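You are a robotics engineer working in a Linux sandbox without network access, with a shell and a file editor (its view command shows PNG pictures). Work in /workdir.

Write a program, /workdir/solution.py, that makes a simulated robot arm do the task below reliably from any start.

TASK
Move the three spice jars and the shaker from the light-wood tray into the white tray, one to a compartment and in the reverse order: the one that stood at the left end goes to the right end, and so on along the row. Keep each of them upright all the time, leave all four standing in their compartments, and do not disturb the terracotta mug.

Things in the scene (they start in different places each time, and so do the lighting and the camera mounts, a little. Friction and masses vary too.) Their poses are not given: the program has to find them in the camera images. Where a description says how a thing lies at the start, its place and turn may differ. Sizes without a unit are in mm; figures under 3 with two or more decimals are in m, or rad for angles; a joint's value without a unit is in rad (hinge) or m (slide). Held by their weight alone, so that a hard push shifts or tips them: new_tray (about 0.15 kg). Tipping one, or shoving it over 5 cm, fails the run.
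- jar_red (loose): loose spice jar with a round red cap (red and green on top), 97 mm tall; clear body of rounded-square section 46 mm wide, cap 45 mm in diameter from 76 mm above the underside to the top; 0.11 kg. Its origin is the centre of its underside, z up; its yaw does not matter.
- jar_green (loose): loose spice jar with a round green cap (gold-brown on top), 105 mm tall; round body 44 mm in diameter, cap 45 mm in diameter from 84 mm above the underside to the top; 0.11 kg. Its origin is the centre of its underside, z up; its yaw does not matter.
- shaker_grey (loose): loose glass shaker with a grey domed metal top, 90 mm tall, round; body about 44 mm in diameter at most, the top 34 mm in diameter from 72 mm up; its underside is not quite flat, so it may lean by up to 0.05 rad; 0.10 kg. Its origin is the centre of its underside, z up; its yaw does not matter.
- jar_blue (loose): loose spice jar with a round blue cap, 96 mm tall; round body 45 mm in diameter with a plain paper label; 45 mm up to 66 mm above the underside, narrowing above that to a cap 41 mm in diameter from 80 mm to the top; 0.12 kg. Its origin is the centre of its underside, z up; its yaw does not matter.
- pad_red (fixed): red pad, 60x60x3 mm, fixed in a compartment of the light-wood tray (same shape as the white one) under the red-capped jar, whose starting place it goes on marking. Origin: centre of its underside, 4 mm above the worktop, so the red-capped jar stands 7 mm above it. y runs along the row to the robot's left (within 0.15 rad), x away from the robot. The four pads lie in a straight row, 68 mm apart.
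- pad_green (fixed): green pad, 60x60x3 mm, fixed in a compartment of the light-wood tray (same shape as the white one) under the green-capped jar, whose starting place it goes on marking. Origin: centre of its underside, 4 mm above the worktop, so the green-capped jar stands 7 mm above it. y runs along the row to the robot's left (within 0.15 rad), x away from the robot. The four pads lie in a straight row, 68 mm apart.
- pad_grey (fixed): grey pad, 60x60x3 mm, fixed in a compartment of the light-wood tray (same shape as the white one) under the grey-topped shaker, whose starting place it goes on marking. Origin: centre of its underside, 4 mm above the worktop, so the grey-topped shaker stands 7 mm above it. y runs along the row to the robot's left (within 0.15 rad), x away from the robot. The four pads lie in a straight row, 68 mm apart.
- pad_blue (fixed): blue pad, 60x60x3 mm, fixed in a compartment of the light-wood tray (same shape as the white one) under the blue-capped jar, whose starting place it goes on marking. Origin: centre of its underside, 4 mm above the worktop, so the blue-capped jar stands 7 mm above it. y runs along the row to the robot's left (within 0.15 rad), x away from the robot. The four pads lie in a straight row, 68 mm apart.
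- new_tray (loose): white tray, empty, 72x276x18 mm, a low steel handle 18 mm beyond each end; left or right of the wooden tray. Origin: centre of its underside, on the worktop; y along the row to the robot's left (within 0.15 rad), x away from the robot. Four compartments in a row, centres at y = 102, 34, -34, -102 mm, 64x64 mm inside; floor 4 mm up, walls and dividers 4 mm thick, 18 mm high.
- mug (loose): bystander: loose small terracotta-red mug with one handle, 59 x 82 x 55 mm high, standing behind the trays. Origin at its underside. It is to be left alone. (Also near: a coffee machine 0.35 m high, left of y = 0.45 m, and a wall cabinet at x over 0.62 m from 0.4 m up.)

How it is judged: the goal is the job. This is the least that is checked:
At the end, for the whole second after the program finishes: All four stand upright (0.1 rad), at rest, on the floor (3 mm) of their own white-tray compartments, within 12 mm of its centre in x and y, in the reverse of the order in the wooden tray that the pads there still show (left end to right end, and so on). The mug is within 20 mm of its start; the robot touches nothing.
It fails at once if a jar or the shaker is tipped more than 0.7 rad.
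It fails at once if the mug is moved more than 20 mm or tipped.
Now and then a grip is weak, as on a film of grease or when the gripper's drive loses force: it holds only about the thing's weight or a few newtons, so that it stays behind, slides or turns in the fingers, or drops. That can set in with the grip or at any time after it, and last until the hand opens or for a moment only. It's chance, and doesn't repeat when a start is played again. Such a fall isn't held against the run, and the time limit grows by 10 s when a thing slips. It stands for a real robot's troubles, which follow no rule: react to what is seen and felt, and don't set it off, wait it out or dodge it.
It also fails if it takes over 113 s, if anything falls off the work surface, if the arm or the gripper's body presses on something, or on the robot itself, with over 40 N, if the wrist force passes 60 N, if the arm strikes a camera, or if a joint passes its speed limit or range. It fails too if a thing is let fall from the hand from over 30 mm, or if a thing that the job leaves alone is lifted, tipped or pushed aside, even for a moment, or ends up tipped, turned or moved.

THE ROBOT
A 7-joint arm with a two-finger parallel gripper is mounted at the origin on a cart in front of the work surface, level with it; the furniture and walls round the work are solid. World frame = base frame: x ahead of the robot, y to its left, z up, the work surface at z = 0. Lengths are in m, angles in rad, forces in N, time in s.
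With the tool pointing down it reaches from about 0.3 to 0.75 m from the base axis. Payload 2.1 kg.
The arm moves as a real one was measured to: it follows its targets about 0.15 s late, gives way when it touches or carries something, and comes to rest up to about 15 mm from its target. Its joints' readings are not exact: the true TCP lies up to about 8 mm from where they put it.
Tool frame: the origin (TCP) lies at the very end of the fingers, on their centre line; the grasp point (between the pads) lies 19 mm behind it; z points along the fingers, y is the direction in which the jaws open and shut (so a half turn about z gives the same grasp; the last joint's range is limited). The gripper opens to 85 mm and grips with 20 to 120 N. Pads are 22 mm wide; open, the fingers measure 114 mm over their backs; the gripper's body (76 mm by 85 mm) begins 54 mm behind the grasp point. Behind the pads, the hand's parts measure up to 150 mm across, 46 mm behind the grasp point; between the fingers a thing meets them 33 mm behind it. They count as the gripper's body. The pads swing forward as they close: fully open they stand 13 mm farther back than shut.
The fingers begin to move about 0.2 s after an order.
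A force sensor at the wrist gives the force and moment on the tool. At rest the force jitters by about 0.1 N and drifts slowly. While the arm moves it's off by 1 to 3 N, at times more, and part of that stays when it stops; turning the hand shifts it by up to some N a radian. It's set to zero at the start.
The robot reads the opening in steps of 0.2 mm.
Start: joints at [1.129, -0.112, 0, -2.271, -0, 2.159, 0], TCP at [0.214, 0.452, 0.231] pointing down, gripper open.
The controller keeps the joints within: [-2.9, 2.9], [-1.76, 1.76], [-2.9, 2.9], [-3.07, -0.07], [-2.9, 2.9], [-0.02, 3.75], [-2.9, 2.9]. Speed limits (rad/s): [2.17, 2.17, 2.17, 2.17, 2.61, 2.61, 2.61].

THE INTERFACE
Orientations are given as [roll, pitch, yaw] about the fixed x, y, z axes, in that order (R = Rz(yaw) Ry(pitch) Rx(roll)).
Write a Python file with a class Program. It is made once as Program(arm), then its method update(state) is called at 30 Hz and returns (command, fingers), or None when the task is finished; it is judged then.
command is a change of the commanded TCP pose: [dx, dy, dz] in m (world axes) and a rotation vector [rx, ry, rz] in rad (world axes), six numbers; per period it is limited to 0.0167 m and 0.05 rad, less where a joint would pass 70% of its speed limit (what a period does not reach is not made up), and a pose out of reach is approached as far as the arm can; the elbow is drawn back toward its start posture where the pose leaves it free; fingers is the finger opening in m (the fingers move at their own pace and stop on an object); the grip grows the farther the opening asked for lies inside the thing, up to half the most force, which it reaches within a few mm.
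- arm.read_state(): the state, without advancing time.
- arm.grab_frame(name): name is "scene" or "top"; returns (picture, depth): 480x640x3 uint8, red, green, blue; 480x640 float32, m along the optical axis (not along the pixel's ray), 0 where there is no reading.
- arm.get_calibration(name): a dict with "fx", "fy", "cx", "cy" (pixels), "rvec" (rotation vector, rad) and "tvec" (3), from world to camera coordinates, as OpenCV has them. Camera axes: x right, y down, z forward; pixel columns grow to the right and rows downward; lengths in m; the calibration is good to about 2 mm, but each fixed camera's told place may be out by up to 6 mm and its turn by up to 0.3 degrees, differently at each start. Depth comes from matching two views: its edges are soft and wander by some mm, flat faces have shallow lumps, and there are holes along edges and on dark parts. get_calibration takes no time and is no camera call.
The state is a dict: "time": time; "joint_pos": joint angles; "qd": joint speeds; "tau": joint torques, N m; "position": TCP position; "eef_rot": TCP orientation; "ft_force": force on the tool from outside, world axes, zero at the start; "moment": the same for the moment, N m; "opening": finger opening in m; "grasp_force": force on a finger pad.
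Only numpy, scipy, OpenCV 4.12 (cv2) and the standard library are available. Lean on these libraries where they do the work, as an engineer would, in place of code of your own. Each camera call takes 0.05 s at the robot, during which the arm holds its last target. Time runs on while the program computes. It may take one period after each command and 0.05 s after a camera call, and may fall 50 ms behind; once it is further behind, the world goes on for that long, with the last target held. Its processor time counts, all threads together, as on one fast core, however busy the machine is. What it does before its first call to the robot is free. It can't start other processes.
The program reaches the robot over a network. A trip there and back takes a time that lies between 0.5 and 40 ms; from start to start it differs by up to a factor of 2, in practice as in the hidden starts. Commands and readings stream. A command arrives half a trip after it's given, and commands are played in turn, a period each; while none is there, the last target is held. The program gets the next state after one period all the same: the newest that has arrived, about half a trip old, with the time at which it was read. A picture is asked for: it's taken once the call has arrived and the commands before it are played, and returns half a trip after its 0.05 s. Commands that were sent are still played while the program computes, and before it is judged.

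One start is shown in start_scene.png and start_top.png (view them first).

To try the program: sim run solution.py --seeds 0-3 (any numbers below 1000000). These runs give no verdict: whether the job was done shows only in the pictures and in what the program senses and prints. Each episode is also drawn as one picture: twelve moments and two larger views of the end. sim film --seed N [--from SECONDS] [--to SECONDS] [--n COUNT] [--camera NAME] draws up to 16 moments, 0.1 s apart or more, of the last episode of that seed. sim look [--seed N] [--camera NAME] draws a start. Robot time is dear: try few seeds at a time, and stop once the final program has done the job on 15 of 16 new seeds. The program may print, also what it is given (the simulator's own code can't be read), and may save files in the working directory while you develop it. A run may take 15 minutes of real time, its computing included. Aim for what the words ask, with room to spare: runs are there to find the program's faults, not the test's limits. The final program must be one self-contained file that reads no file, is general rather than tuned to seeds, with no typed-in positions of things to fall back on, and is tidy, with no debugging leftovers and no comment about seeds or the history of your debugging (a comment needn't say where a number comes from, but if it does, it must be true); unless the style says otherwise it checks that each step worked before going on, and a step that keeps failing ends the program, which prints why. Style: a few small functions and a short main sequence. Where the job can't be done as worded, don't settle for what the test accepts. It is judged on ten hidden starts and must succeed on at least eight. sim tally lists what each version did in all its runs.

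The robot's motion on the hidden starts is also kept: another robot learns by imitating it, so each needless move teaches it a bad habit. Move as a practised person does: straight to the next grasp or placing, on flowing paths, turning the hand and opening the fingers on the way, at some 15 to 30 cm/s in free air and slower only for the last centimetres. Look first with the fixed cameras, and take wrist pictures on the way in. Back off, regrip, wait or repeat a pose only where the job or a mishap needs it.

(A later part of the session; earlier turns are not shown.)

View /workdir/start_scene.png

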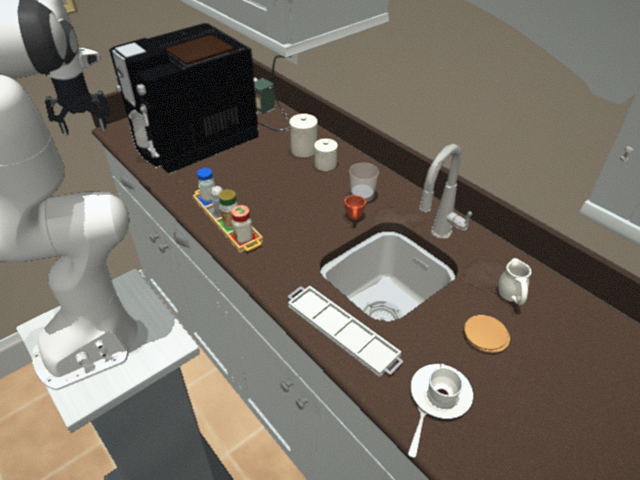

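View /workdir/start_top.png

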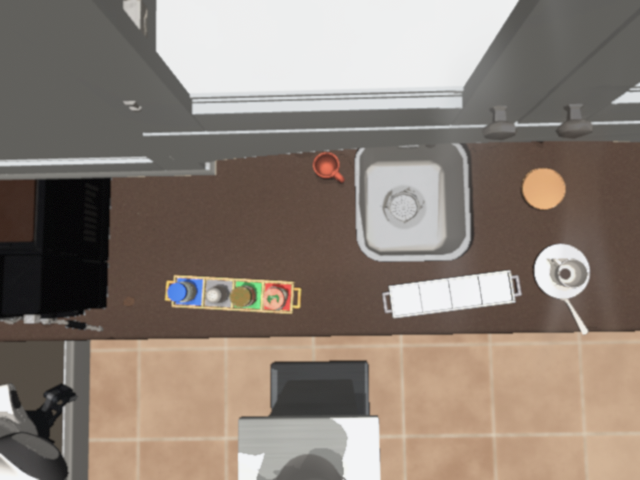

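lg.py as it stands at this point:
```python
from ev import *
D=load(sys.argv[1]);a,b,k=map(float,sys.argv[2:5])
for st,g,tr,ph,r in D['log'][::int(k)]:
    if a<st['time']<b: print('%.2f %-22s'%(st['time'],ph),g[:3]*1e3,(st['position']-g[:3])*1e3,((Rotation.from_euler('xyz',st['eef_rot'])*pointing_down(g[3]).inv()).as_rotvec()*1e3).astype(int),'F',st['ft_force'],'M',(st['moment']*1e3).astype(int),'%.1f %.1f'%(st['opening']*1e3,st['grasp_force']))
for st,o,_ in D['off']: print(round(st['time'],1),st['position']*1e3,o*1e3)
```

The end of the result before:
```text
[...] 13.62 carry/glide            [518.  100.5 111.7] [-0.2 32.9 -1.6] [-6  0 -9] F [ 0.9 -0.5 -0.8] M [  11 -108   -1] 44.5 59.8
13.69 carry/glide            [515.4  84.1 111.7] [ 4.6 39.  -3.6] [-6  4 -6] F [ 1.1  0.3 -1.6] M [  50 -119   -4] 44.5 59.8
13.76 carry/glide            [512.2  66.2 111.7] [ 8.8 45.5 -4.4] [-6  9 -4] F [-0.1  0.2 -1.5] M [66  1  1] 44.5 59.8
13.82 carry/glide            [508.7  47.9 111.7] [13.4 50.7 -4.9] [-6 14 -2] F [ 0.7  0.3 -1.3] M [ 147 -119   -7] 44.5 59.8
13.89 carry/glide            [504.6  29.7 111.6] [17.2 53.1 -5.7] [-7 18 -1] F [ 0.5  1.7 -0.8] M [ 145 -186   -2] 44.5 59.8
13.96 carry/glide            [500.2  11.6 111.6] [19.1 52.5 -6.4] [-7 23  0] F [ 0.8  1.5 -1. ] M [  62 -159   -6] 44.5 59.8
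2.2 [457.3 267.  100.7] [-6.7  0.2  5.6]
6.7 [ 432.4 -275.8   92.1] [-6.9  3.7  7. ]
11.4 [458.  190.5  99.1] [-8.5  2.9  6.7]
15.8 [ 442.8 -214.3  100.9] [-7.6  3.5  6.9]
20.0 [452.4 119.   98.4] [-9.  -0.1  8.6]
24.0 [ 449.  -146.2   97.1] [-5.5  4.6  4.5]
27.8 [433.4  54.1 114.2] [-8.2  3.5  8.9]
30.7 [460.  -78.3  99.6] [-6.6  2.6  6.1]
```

View /workdir/pics/film_10_1.png

```bash
cd /workdir; python3 lg.py 1 29.5 37 3
```

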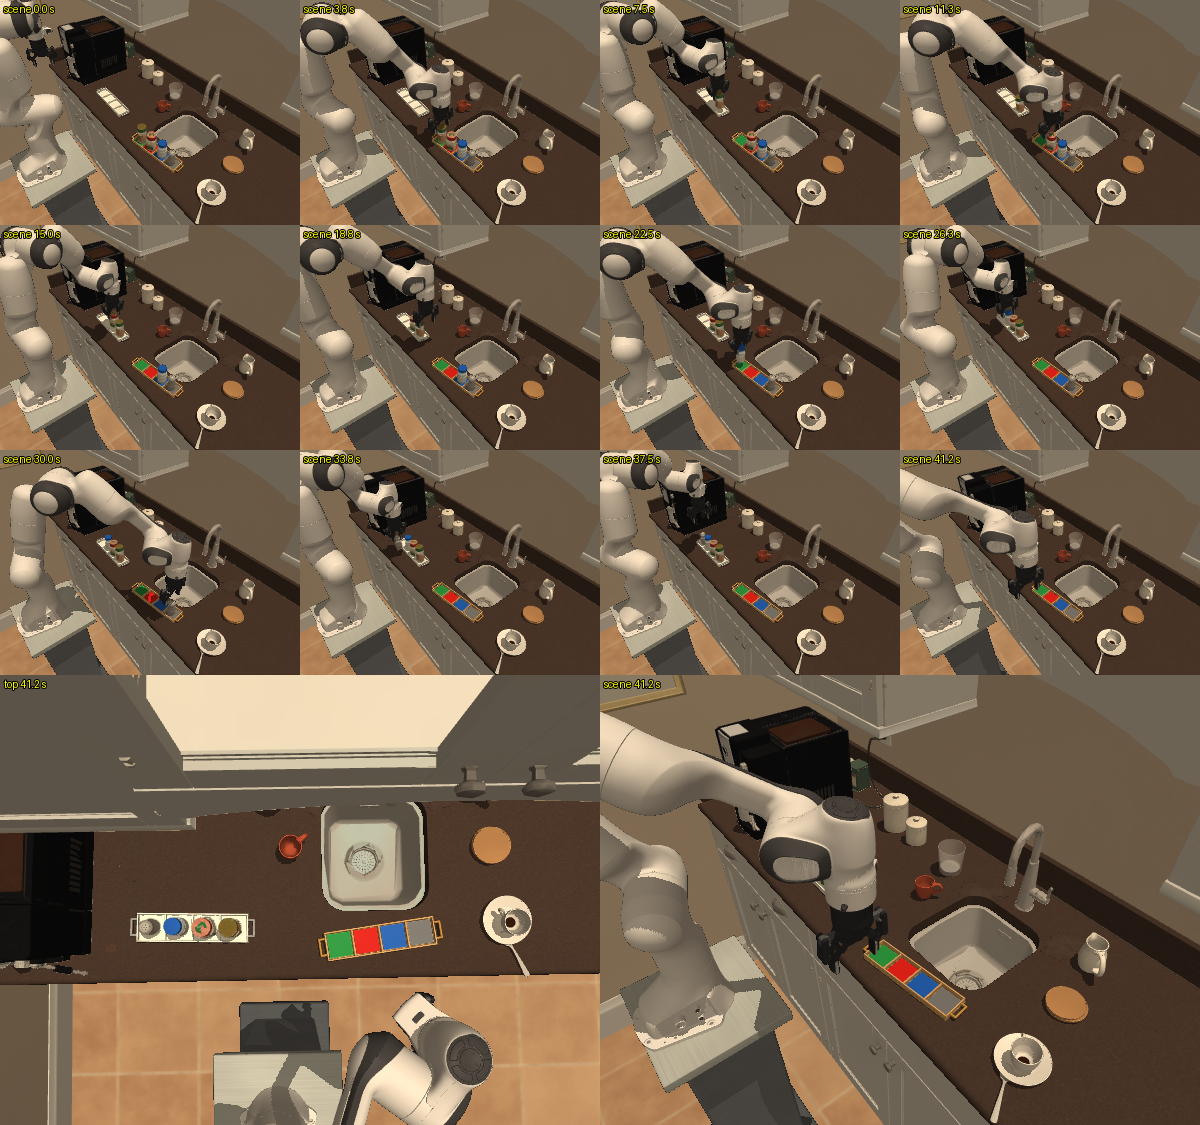

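```text
29.58 reach_for/glide        [ 441.7 -362.7  101.8] [ 0.4  2.  15.7] [-4  9  2] F [ 1.4 -0.9 -0.1] M [-183  -19   -7] 80.0 0.0
29.68 reach_for/glide        [ 441.7 -362.7   96.2] [1.  7.  9.6] [ 8 22  6] F [ 1.5  1.5 -1.1] M [-10 -86 -15] 80.0 0.0
29.78 reach_for/glide        [ 441.7 -362.7   94.8] [ 0.6 11.1  1.9] [19 33  8] F [ 0.6  2.  -1. ] M [  26 -114   -9] 80.0 0.0
29.93 reach_for              [ 441.7 -362.7   94.4] [-0.5  8.5 -1.7] [21 32  6] F [ 0.6  1.3 -0.2] M [-17 -47 -10] 80.0 0.0
30.03 reach_for              [ 441.6 -362.8   89.4] [-0.4  5.4  4.1] [19 27  3] F [0.6 0.8 0.2] M [-78 -35 -12] 80.0 0.0
30.13 reach_for              [ 441.3 -362.9   79.8] [ 0.9  3.9 13.9] [17 21  1] F [ 0.7  1.2 -0.2] M [-56 -47  -6] 80.0 0.0
30.23 reach_for              [ 441.1 -363.1   70.4] [ 2.3  3.2 21.6] [14 14  1] F [1.1 1.3 1.2] M [-45 -83 -16] 80.0 0.0
30.33 reach_for              [ 440.9 -363.1   66.6] [ 1.7  2.9 17.7] [11  9  1] F [1.3 0.9 1.2] M [-33 -50  -7] 80.0 0.0
30.43 grip/hold              [ 440.9 -363.1   66.5] [0.1 2.3 6.6] [8 8 1] F [ 1.5  1.  -0.6] M [-25 -13 -17] 80.0 0.0
30.53 grip/hold              [ 440.9 -363.1   66.5] [-0.1  0.9 -1.2] [4 6 0] F [ 0.8  0.7 -1. ] M [-48 -33 -14] 80.0 0.0
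30.63 grip/hold              [ 440.9 -363.1   66.5] [ 0.8 -0.1 -3.1] [2 1 0] F [ 0.9  0.8 -0.3] M [-22  -7  -9] 80.0 0.0
30.73 grip/hold              [ 440.9 -363.1   66.5] [ 1.8 -0.7 -2.9] [ 1 -2  0] F [0.7 1.4 0.1] M [-30 -21 -11] 67.4 0.0
30.83 grip/hold              [ 440.9 -363.1   66.5] [ 2.3 -0.8 -3. ] [ 2 -5 -1] F [0.9 0.9 0.2] M [-24 -18 -10] 52.8 0.0
30.93 grip/hold              [ 440.9 -363.1   66.5] [ 2.6 -0.6 -2.9] [ 3 -6 -1] F [0.3 1.  0.8] M [-44 241 -23] 37.4 0.5
31.03 carry/glide            [ 440.9 -363.1   67.1] [ 3.4 -1.  -1.8] [  3 -10  -2] F [ 0.6  0.8 -0.6] M [-42  25   0] 31.9 58.9
31.13 carry/glide            [ 440.9 -363.1   71.3] [ 3.9 -0.7 -5.7] [  4 -12  -2] F [ 0.7  1.1 -1. ] M [-33  21  -4] 31.9 58.9
31.23 carry/glide            [ 440.9 -363.1   79.8] [  4.   -0.6 -14. ] [  5 -13   0] F [ 0.3  1.3 -1.2] M [-7 30 -7] 31.9 58.9
31.33 carry/glide            [ 440.9 -362.9   89.7] [  4.7  -2.1 -20.8] [  0 -15   4] F [ 0.4  1.2 -1.9] M [-6 34 -5] 31.9 58.9
31.43 carry/glide            [ 440.4 -358.1   98. ] [  7.3  -9.5 -21.1] [ -9 -23  12] F [ 0.7  0.7 -0.1] M [-55 -25 -11] 31.9 58.9
31.53 carry/glide            [ 438.6 -341.1  101.9] [  9.8 -26.6 -13.9] [-13 -26  23] F [ 1.   0.6 -1.1] M [-107   10   -5] 31.9 58.9
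31.63 carry/glide            [ 435.8 -314.9  102.5] [ 11.7 -46.4  -4.3] [ -8 -22  30] F [ 1.7 -1.1 -0.2] M [-280    3  -13] 31.9 58.9
31.73 carry/glide            [ 432.8 -287.1  102.6] [ 12.4 -55.7  -0.2] [  1 -14  31] F [-0.2 -2.   1.3] M [-287    0   -3] 31.9 58.9
31.83 carry/glide            [ 429.9 -259.2  102.6] [ 11.4 -53.1  -1.5] [13  0 30] F [ 1.   0.4 -0.5] M [-148  -52   -4] 31.9 58.9
31.93 carry/glide            [ 426.9 -231.4  102.6] [  9.  -46.5  -3.3] [23 19 28] F [ 0.7  1.6 -1.4] M [ -1 -93  -7] 31.9 58.9
32.03 carry/glide            [ 423.9 -203.5  102.7] [  5.7 -43.3  -2.9] [27 33 25] F [ 0.5  0.9 -1.5] M [ 12 -87  -9] 31.9 58.9
32.13 carry/glide            [ 420.9 -175.7  102.7] [  3.1 -44.5  -1. ] [22 34 21] F [ 0.6  0.3 -1.2] M [-69 -84   3] 31.9 58.9
32.23 carry/glide            [ 418.  -147.8  102.7] [  1.5 -46.7   0.5] [14 30 17] F [-0.   0.1 -0.6] M [-92 -63 -15] 31.9 58.9
32.33 carry/glide            [ 415.  -120.   102.8] [  1.  -47.7   1.2] [ 7 23 14] F [ 0.8  0.8 -0.4] M [-52 -56 -11] 31.9 58.9
32.43 carry/glide            [412.  -92.2 102.8] [  1.4 -48.2   1.4] [ 0 16 13] F [ 0.2  1.8 -1.8] M [-12 -58  -2] 31.9 58.9
32.53 carry/glide            [409.1 -64.3 102.8] [  1.9 -49.4   1.3] [-5 11 14] F [ 0.7  0.6 -1.5] M [  1 -50  -5] 31.9 58.9
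32.63 carry/glide            [406.1 -36.5 102.9] [  2.3 -51.6   1.1] [-12   7  15] F [ 0.7  0.9 -1.4] M [  1 -42 -12] 31.9 58.9
32.73 carry/glide            [403.1  -8.6 102.9] [  2.7 -54.4   1.1] [-19   4  18] F [ 0.6  0.1 -0.6] M [  4 -32  -7] 31.9 58.9
32.83 carry/glide            [400.1  19.2 102.9] [  3.3 -56.6   1.2] [-24   1  20] F [ 0.6  0.  -0.1] M [  0 -32 -13] 31.9 58.9
32.93 carry/glide            [397.2  47.1 103. ] [  3.9 -57.3   1.3] [-23  -1  20] F [0.4 1.1 0.4] M [ 11 -33  -1] 31.9 58.9
33.03 carry/glide            [394.4  74.9 103. ] [  4.1 -57.1   1.5] [-19  -3  19] F [-0.2  1.2 -0.6] M [  6 -33 -14] 31.9 58.9
33.13 carry/glide            [393.2 102.8 103. ] [  2.6 -56.8   1.8] [-16  -5  18] F [ 0.6  0.3 -0.6] M [ 17 -33  -8] 31.9 58.9
33.23 carry/glide            [394.  130.7 103. ] [ -1.6 -57.    1.7] [-13  -9  16] F [0.8 0.2 0.5] M [ 28 -33  -2] 31.9 58.9
33.33 carry/glide            [395.8 158.6 103. ] [ -6.8 -58.6   2.5] [-13 -15  15] F [ 0.5  0.1 -0.7] M [  2  59 -12] 31.9 58.9
33.43 carry/glide            [397.7 186.6 103.1] [ -9.  -60.    5.5] [-12 -25  13] F [-0.5  1.4 -0.2] M [-15  75  -3] 31.9 58.9
33.53 carry/glide            [399.6 213.6 103.1] [ -8.5 -58.6   8.3] [ -4 -33   8] F [-1.3  1.1 -0.5] M [-40  45   0] 31.9 58.9
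33.63 carry/glide            [401.9 236.3 103.1] [ -7.5 -51.9   9. ] [  7 -35   3] F [1.  0.4 0.8] M [-10  45 -10] 31.9 58.9
33.73 carry/glide            [405.9 253.9 103. ] [ -7.5 -41.5   7.6] [ 15 -34   0] F [-0.2  1.5 -0.5] M [45 50 -9] 31.9 58.9
33.83 carry/glide            [413.  268.8 103. ] [ -9.7 -32.4   4.6] [ 22 -31  -1] F [ 1.   1.3 -0.8] M [49 54  1] 31.9 58.9
33.93 carry/glide            [423.4 281.7 103. ] [-14.3 -26.6   1.3] [ 25 -25  -1] F [-0.1  0.5 -0.5] M [10 58 -9] 31.9 58.9
34.03 carry/glide            [436.4 291.8 103. ] [-19.9 -22.1  -0.6] [ 24 -17   0] F [-0.3  0.5 -1.5] M [-7 70 -1] 31.9 58.9
34.13 carry/glide            [451.3 299.  102.9] [-24.2 -17.7  -0.8] [ 21 -10   0] F [-0.   0.7 -1.2] M [-5 44 -1] 31.9 58.9
34.23 carry/glide            [465.3 303.7 101.8] [-25.2 -13.4   1. ] [17 -4  0] F [-0.1  0.3 -0.4] M [17  6 -4] 31.9 58.9
34.33 carry/glide            [473.  305.8  97.7] [-18.6  -9.2   5.1] [13  0  0] F [ 0.3  0.3 -0.3] M [ 32 -58  -6] 31.9 58.9
34.43 carry/glide            [474.6 306.2  93.9] [-7.3 -5.5  6.6] [ 9  4 -2] F [ 1.8  0.5 -0.3] M [  17 -174  -16] 31.9 58.9
34.53 carry/glide            [474.6 306.2  93. ] [-0.2 -3.   1.5] [ 5 10 -3] F [ 2.1  1.3 -0.3] M [   0 -202  -10] 31.9 58.9
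34.68 set_down/glide         [474.6 306.2  92.2] [ 0.  -0.3 -6.7] [-1 19 -1] F [ 0.8  0.5 -1.7] M [ -9 -78  -2] 31.9 58.9
34.78 set_down/glide         [474.3 306.2  88. ] [-0.2  1.4 -2.8] [-3 18  0] F [ 0.4  0.7 -1.2] M [ 35 -53 -11] 31.9 58.9
34.88 set_down/glide         [474.1 306.3  84.3] [0.4 2.1 1.1] [-4 16  0] F [ 0.9  0.9 -0.5] M [  62 -102  -10] 31.9 58.9
34.98 set_down               [474.  306.3  82.9] [0.8 1.1 1.9] [-8 15  0] F [ 0.7  0.6 -0.7] M [ 15 -67 -13] 31.9 58.9
35.08 set_down               [474.  306.3  79.9] [ 1.2 -0.1  4.4] [-11  14   0] F [ 0.8  0.6 -0.6] M [ 13 -73 -14] 31.9 58.9
35.18 set_down               [474.  306.3  76.9] [ 1.  -1.   6.5] [-15  14   0] F [ 0.7  0.6 -0.4] M [ 39 -93  -2] 31.9 58.9
35.28 set_down               [474.  306.3  73.9] [-0.6 -2.6  7.6] [-20  16   0] F [ 0.7  0.7 -0.8] M [ 39 -76  -5] 31.9 58.9
35.38 set_down               [474.  306.3  70.9] [-2.3 -4.   8.2] [-23  17   0] F [ 0.6  0.9 -0.8] M [ 24 -43  -2] 31.9 58.9
35.48 set_down               [474.  306.3  67.9] [-2.6 -4.2  8.3] [-22  13   1] F [0.8 0.7 0.1] M [ 33 -48  -6] 31.9 58.9
35.58 set_down               [474.  306.3  64.9] [-2.2 -3.8  7.8] [-19   8   2] F [ 0.3  0.5 -0.6] M [ 27 -45  -1] 31.9 58.9
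35.68 set_down               [474.  306.3  61.9] [-1.4 -3.2  6.9] [-15   3   2] F [ 0.8  0.6 -0.1] M [ 24 -45  -7] 31.9 58.9
35.78 set_down               [474.  306.3  58.9] [-0.5 -2.6  6.2] [-12   0   1] F [ 0.6  0.3 -0.1] M [ 25 -36  -5] 31.9 58.9
35.88 set_down               [474.  306.3  55.9] [ 0.3 -2.   5.7] [-10  -3   2] F [ 0.7  0.8 -0.7] M [ 11 -22  -5] 31.9 58.9
35.98 let_go/hold            [474.  306.3  59.3] [ 1.1 -1.5  1.6] [-8 -6  1] F [-0.8  0.1  4.8] M [-215  293    0] 31.9 59.6
36.08 let_go/hold            [474.  306.3  59.3] [ 1.4 -1.1  1.6] [-7 -7 -1] F [-0.2 -0.3  4.4] M [-253  233   -1] 31.9 59.5
36.18 let_go/hold            [474.  306.3  59.3] [ 1.4 -1.   1.4] [-6 -7 -3] F [0.  0.5 0.5] M [-23  24   2] 35.5 0.0
36.28 let_go/glide           [474.  306.3  59.9] [ 1.3 -0.8  0.3] [-6 -7 -5] F [0.3 0.8 0.2] M [-2 -6  3] 50.1 0.0
36.38 let_go/glide           [474.  306.3  68.3] [ 1.2 -0.6 -8.2] [-6 -7 -7] F [0.5 0.6 0.6] M [  8 -22  -3] 64.8 0.0
36.48 let_go/glide           [474.  306.3  84.5] [  1.   -0.1 -24.3] [ -5  -6 -11] F [ 0.4  0.5 -0.4] M [-21  10  -4] 78.4 0.0
36.58 let_go/glide           [474.  306.3 101.3] [  2.6   1.8 -37. ] [  1 -11 -16] F [-0.3  0.2 -1.4] M [-47  55 -12] 80.0 0.0
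36.68 let_go/glide           [474.  306.3 118.1] [  7.7   5.2 -40.4] [ 14 -26 -19] F [1.  0.4 0.1] M [ 12 -42 -18] 80.0 0.0
36.78 let_go/glide           [474.  306.3 134.5] [  9.9   6.  -37.2] [ 18 -32 -19] F [ 1.3  0.8 -1. ] M [-15 -22 -16] 80.0 0.0
36.88 let_go/glide           [474.  306.3 144.1] [  8.9   4.5 -25.1] [ 15 -30 -15] F [ 0.  -0.3 -0. ] M [-16  -4   1] 80.0 0.0
36.98 let_go/glide           [474.  306.3 145. ] [ 6.2  2.3 -6.5] [ 10 -25 -11] F [0.1 1.  1.8] M [-11  -2  -4] 80.0 0.0
3.2 [ 417.3 -165.2  111.6] [-0.7 -1.5  8.5]
6.9 [466.1  99.1  97.2] [-3.  -2.2  5. ]
11.3 [ 428.4 -227.    96.5] [ 0.3 -0.7  8. ]
15.6 [472.  170.8 100.7] [-4.3 -0.4  3.5]
20.3 [ 436.  -294.6   96. ] [0.4 0.7 6. ]
24.6 [473.8 237.   92.7] [-6.8 -4.2  8.6]
29.9 [ 441.4 -353.    92.7] [2.5 1.1 4.9]
34.6 [475.1 305.3  86.7] [-3.  -2.6  6.1]
```

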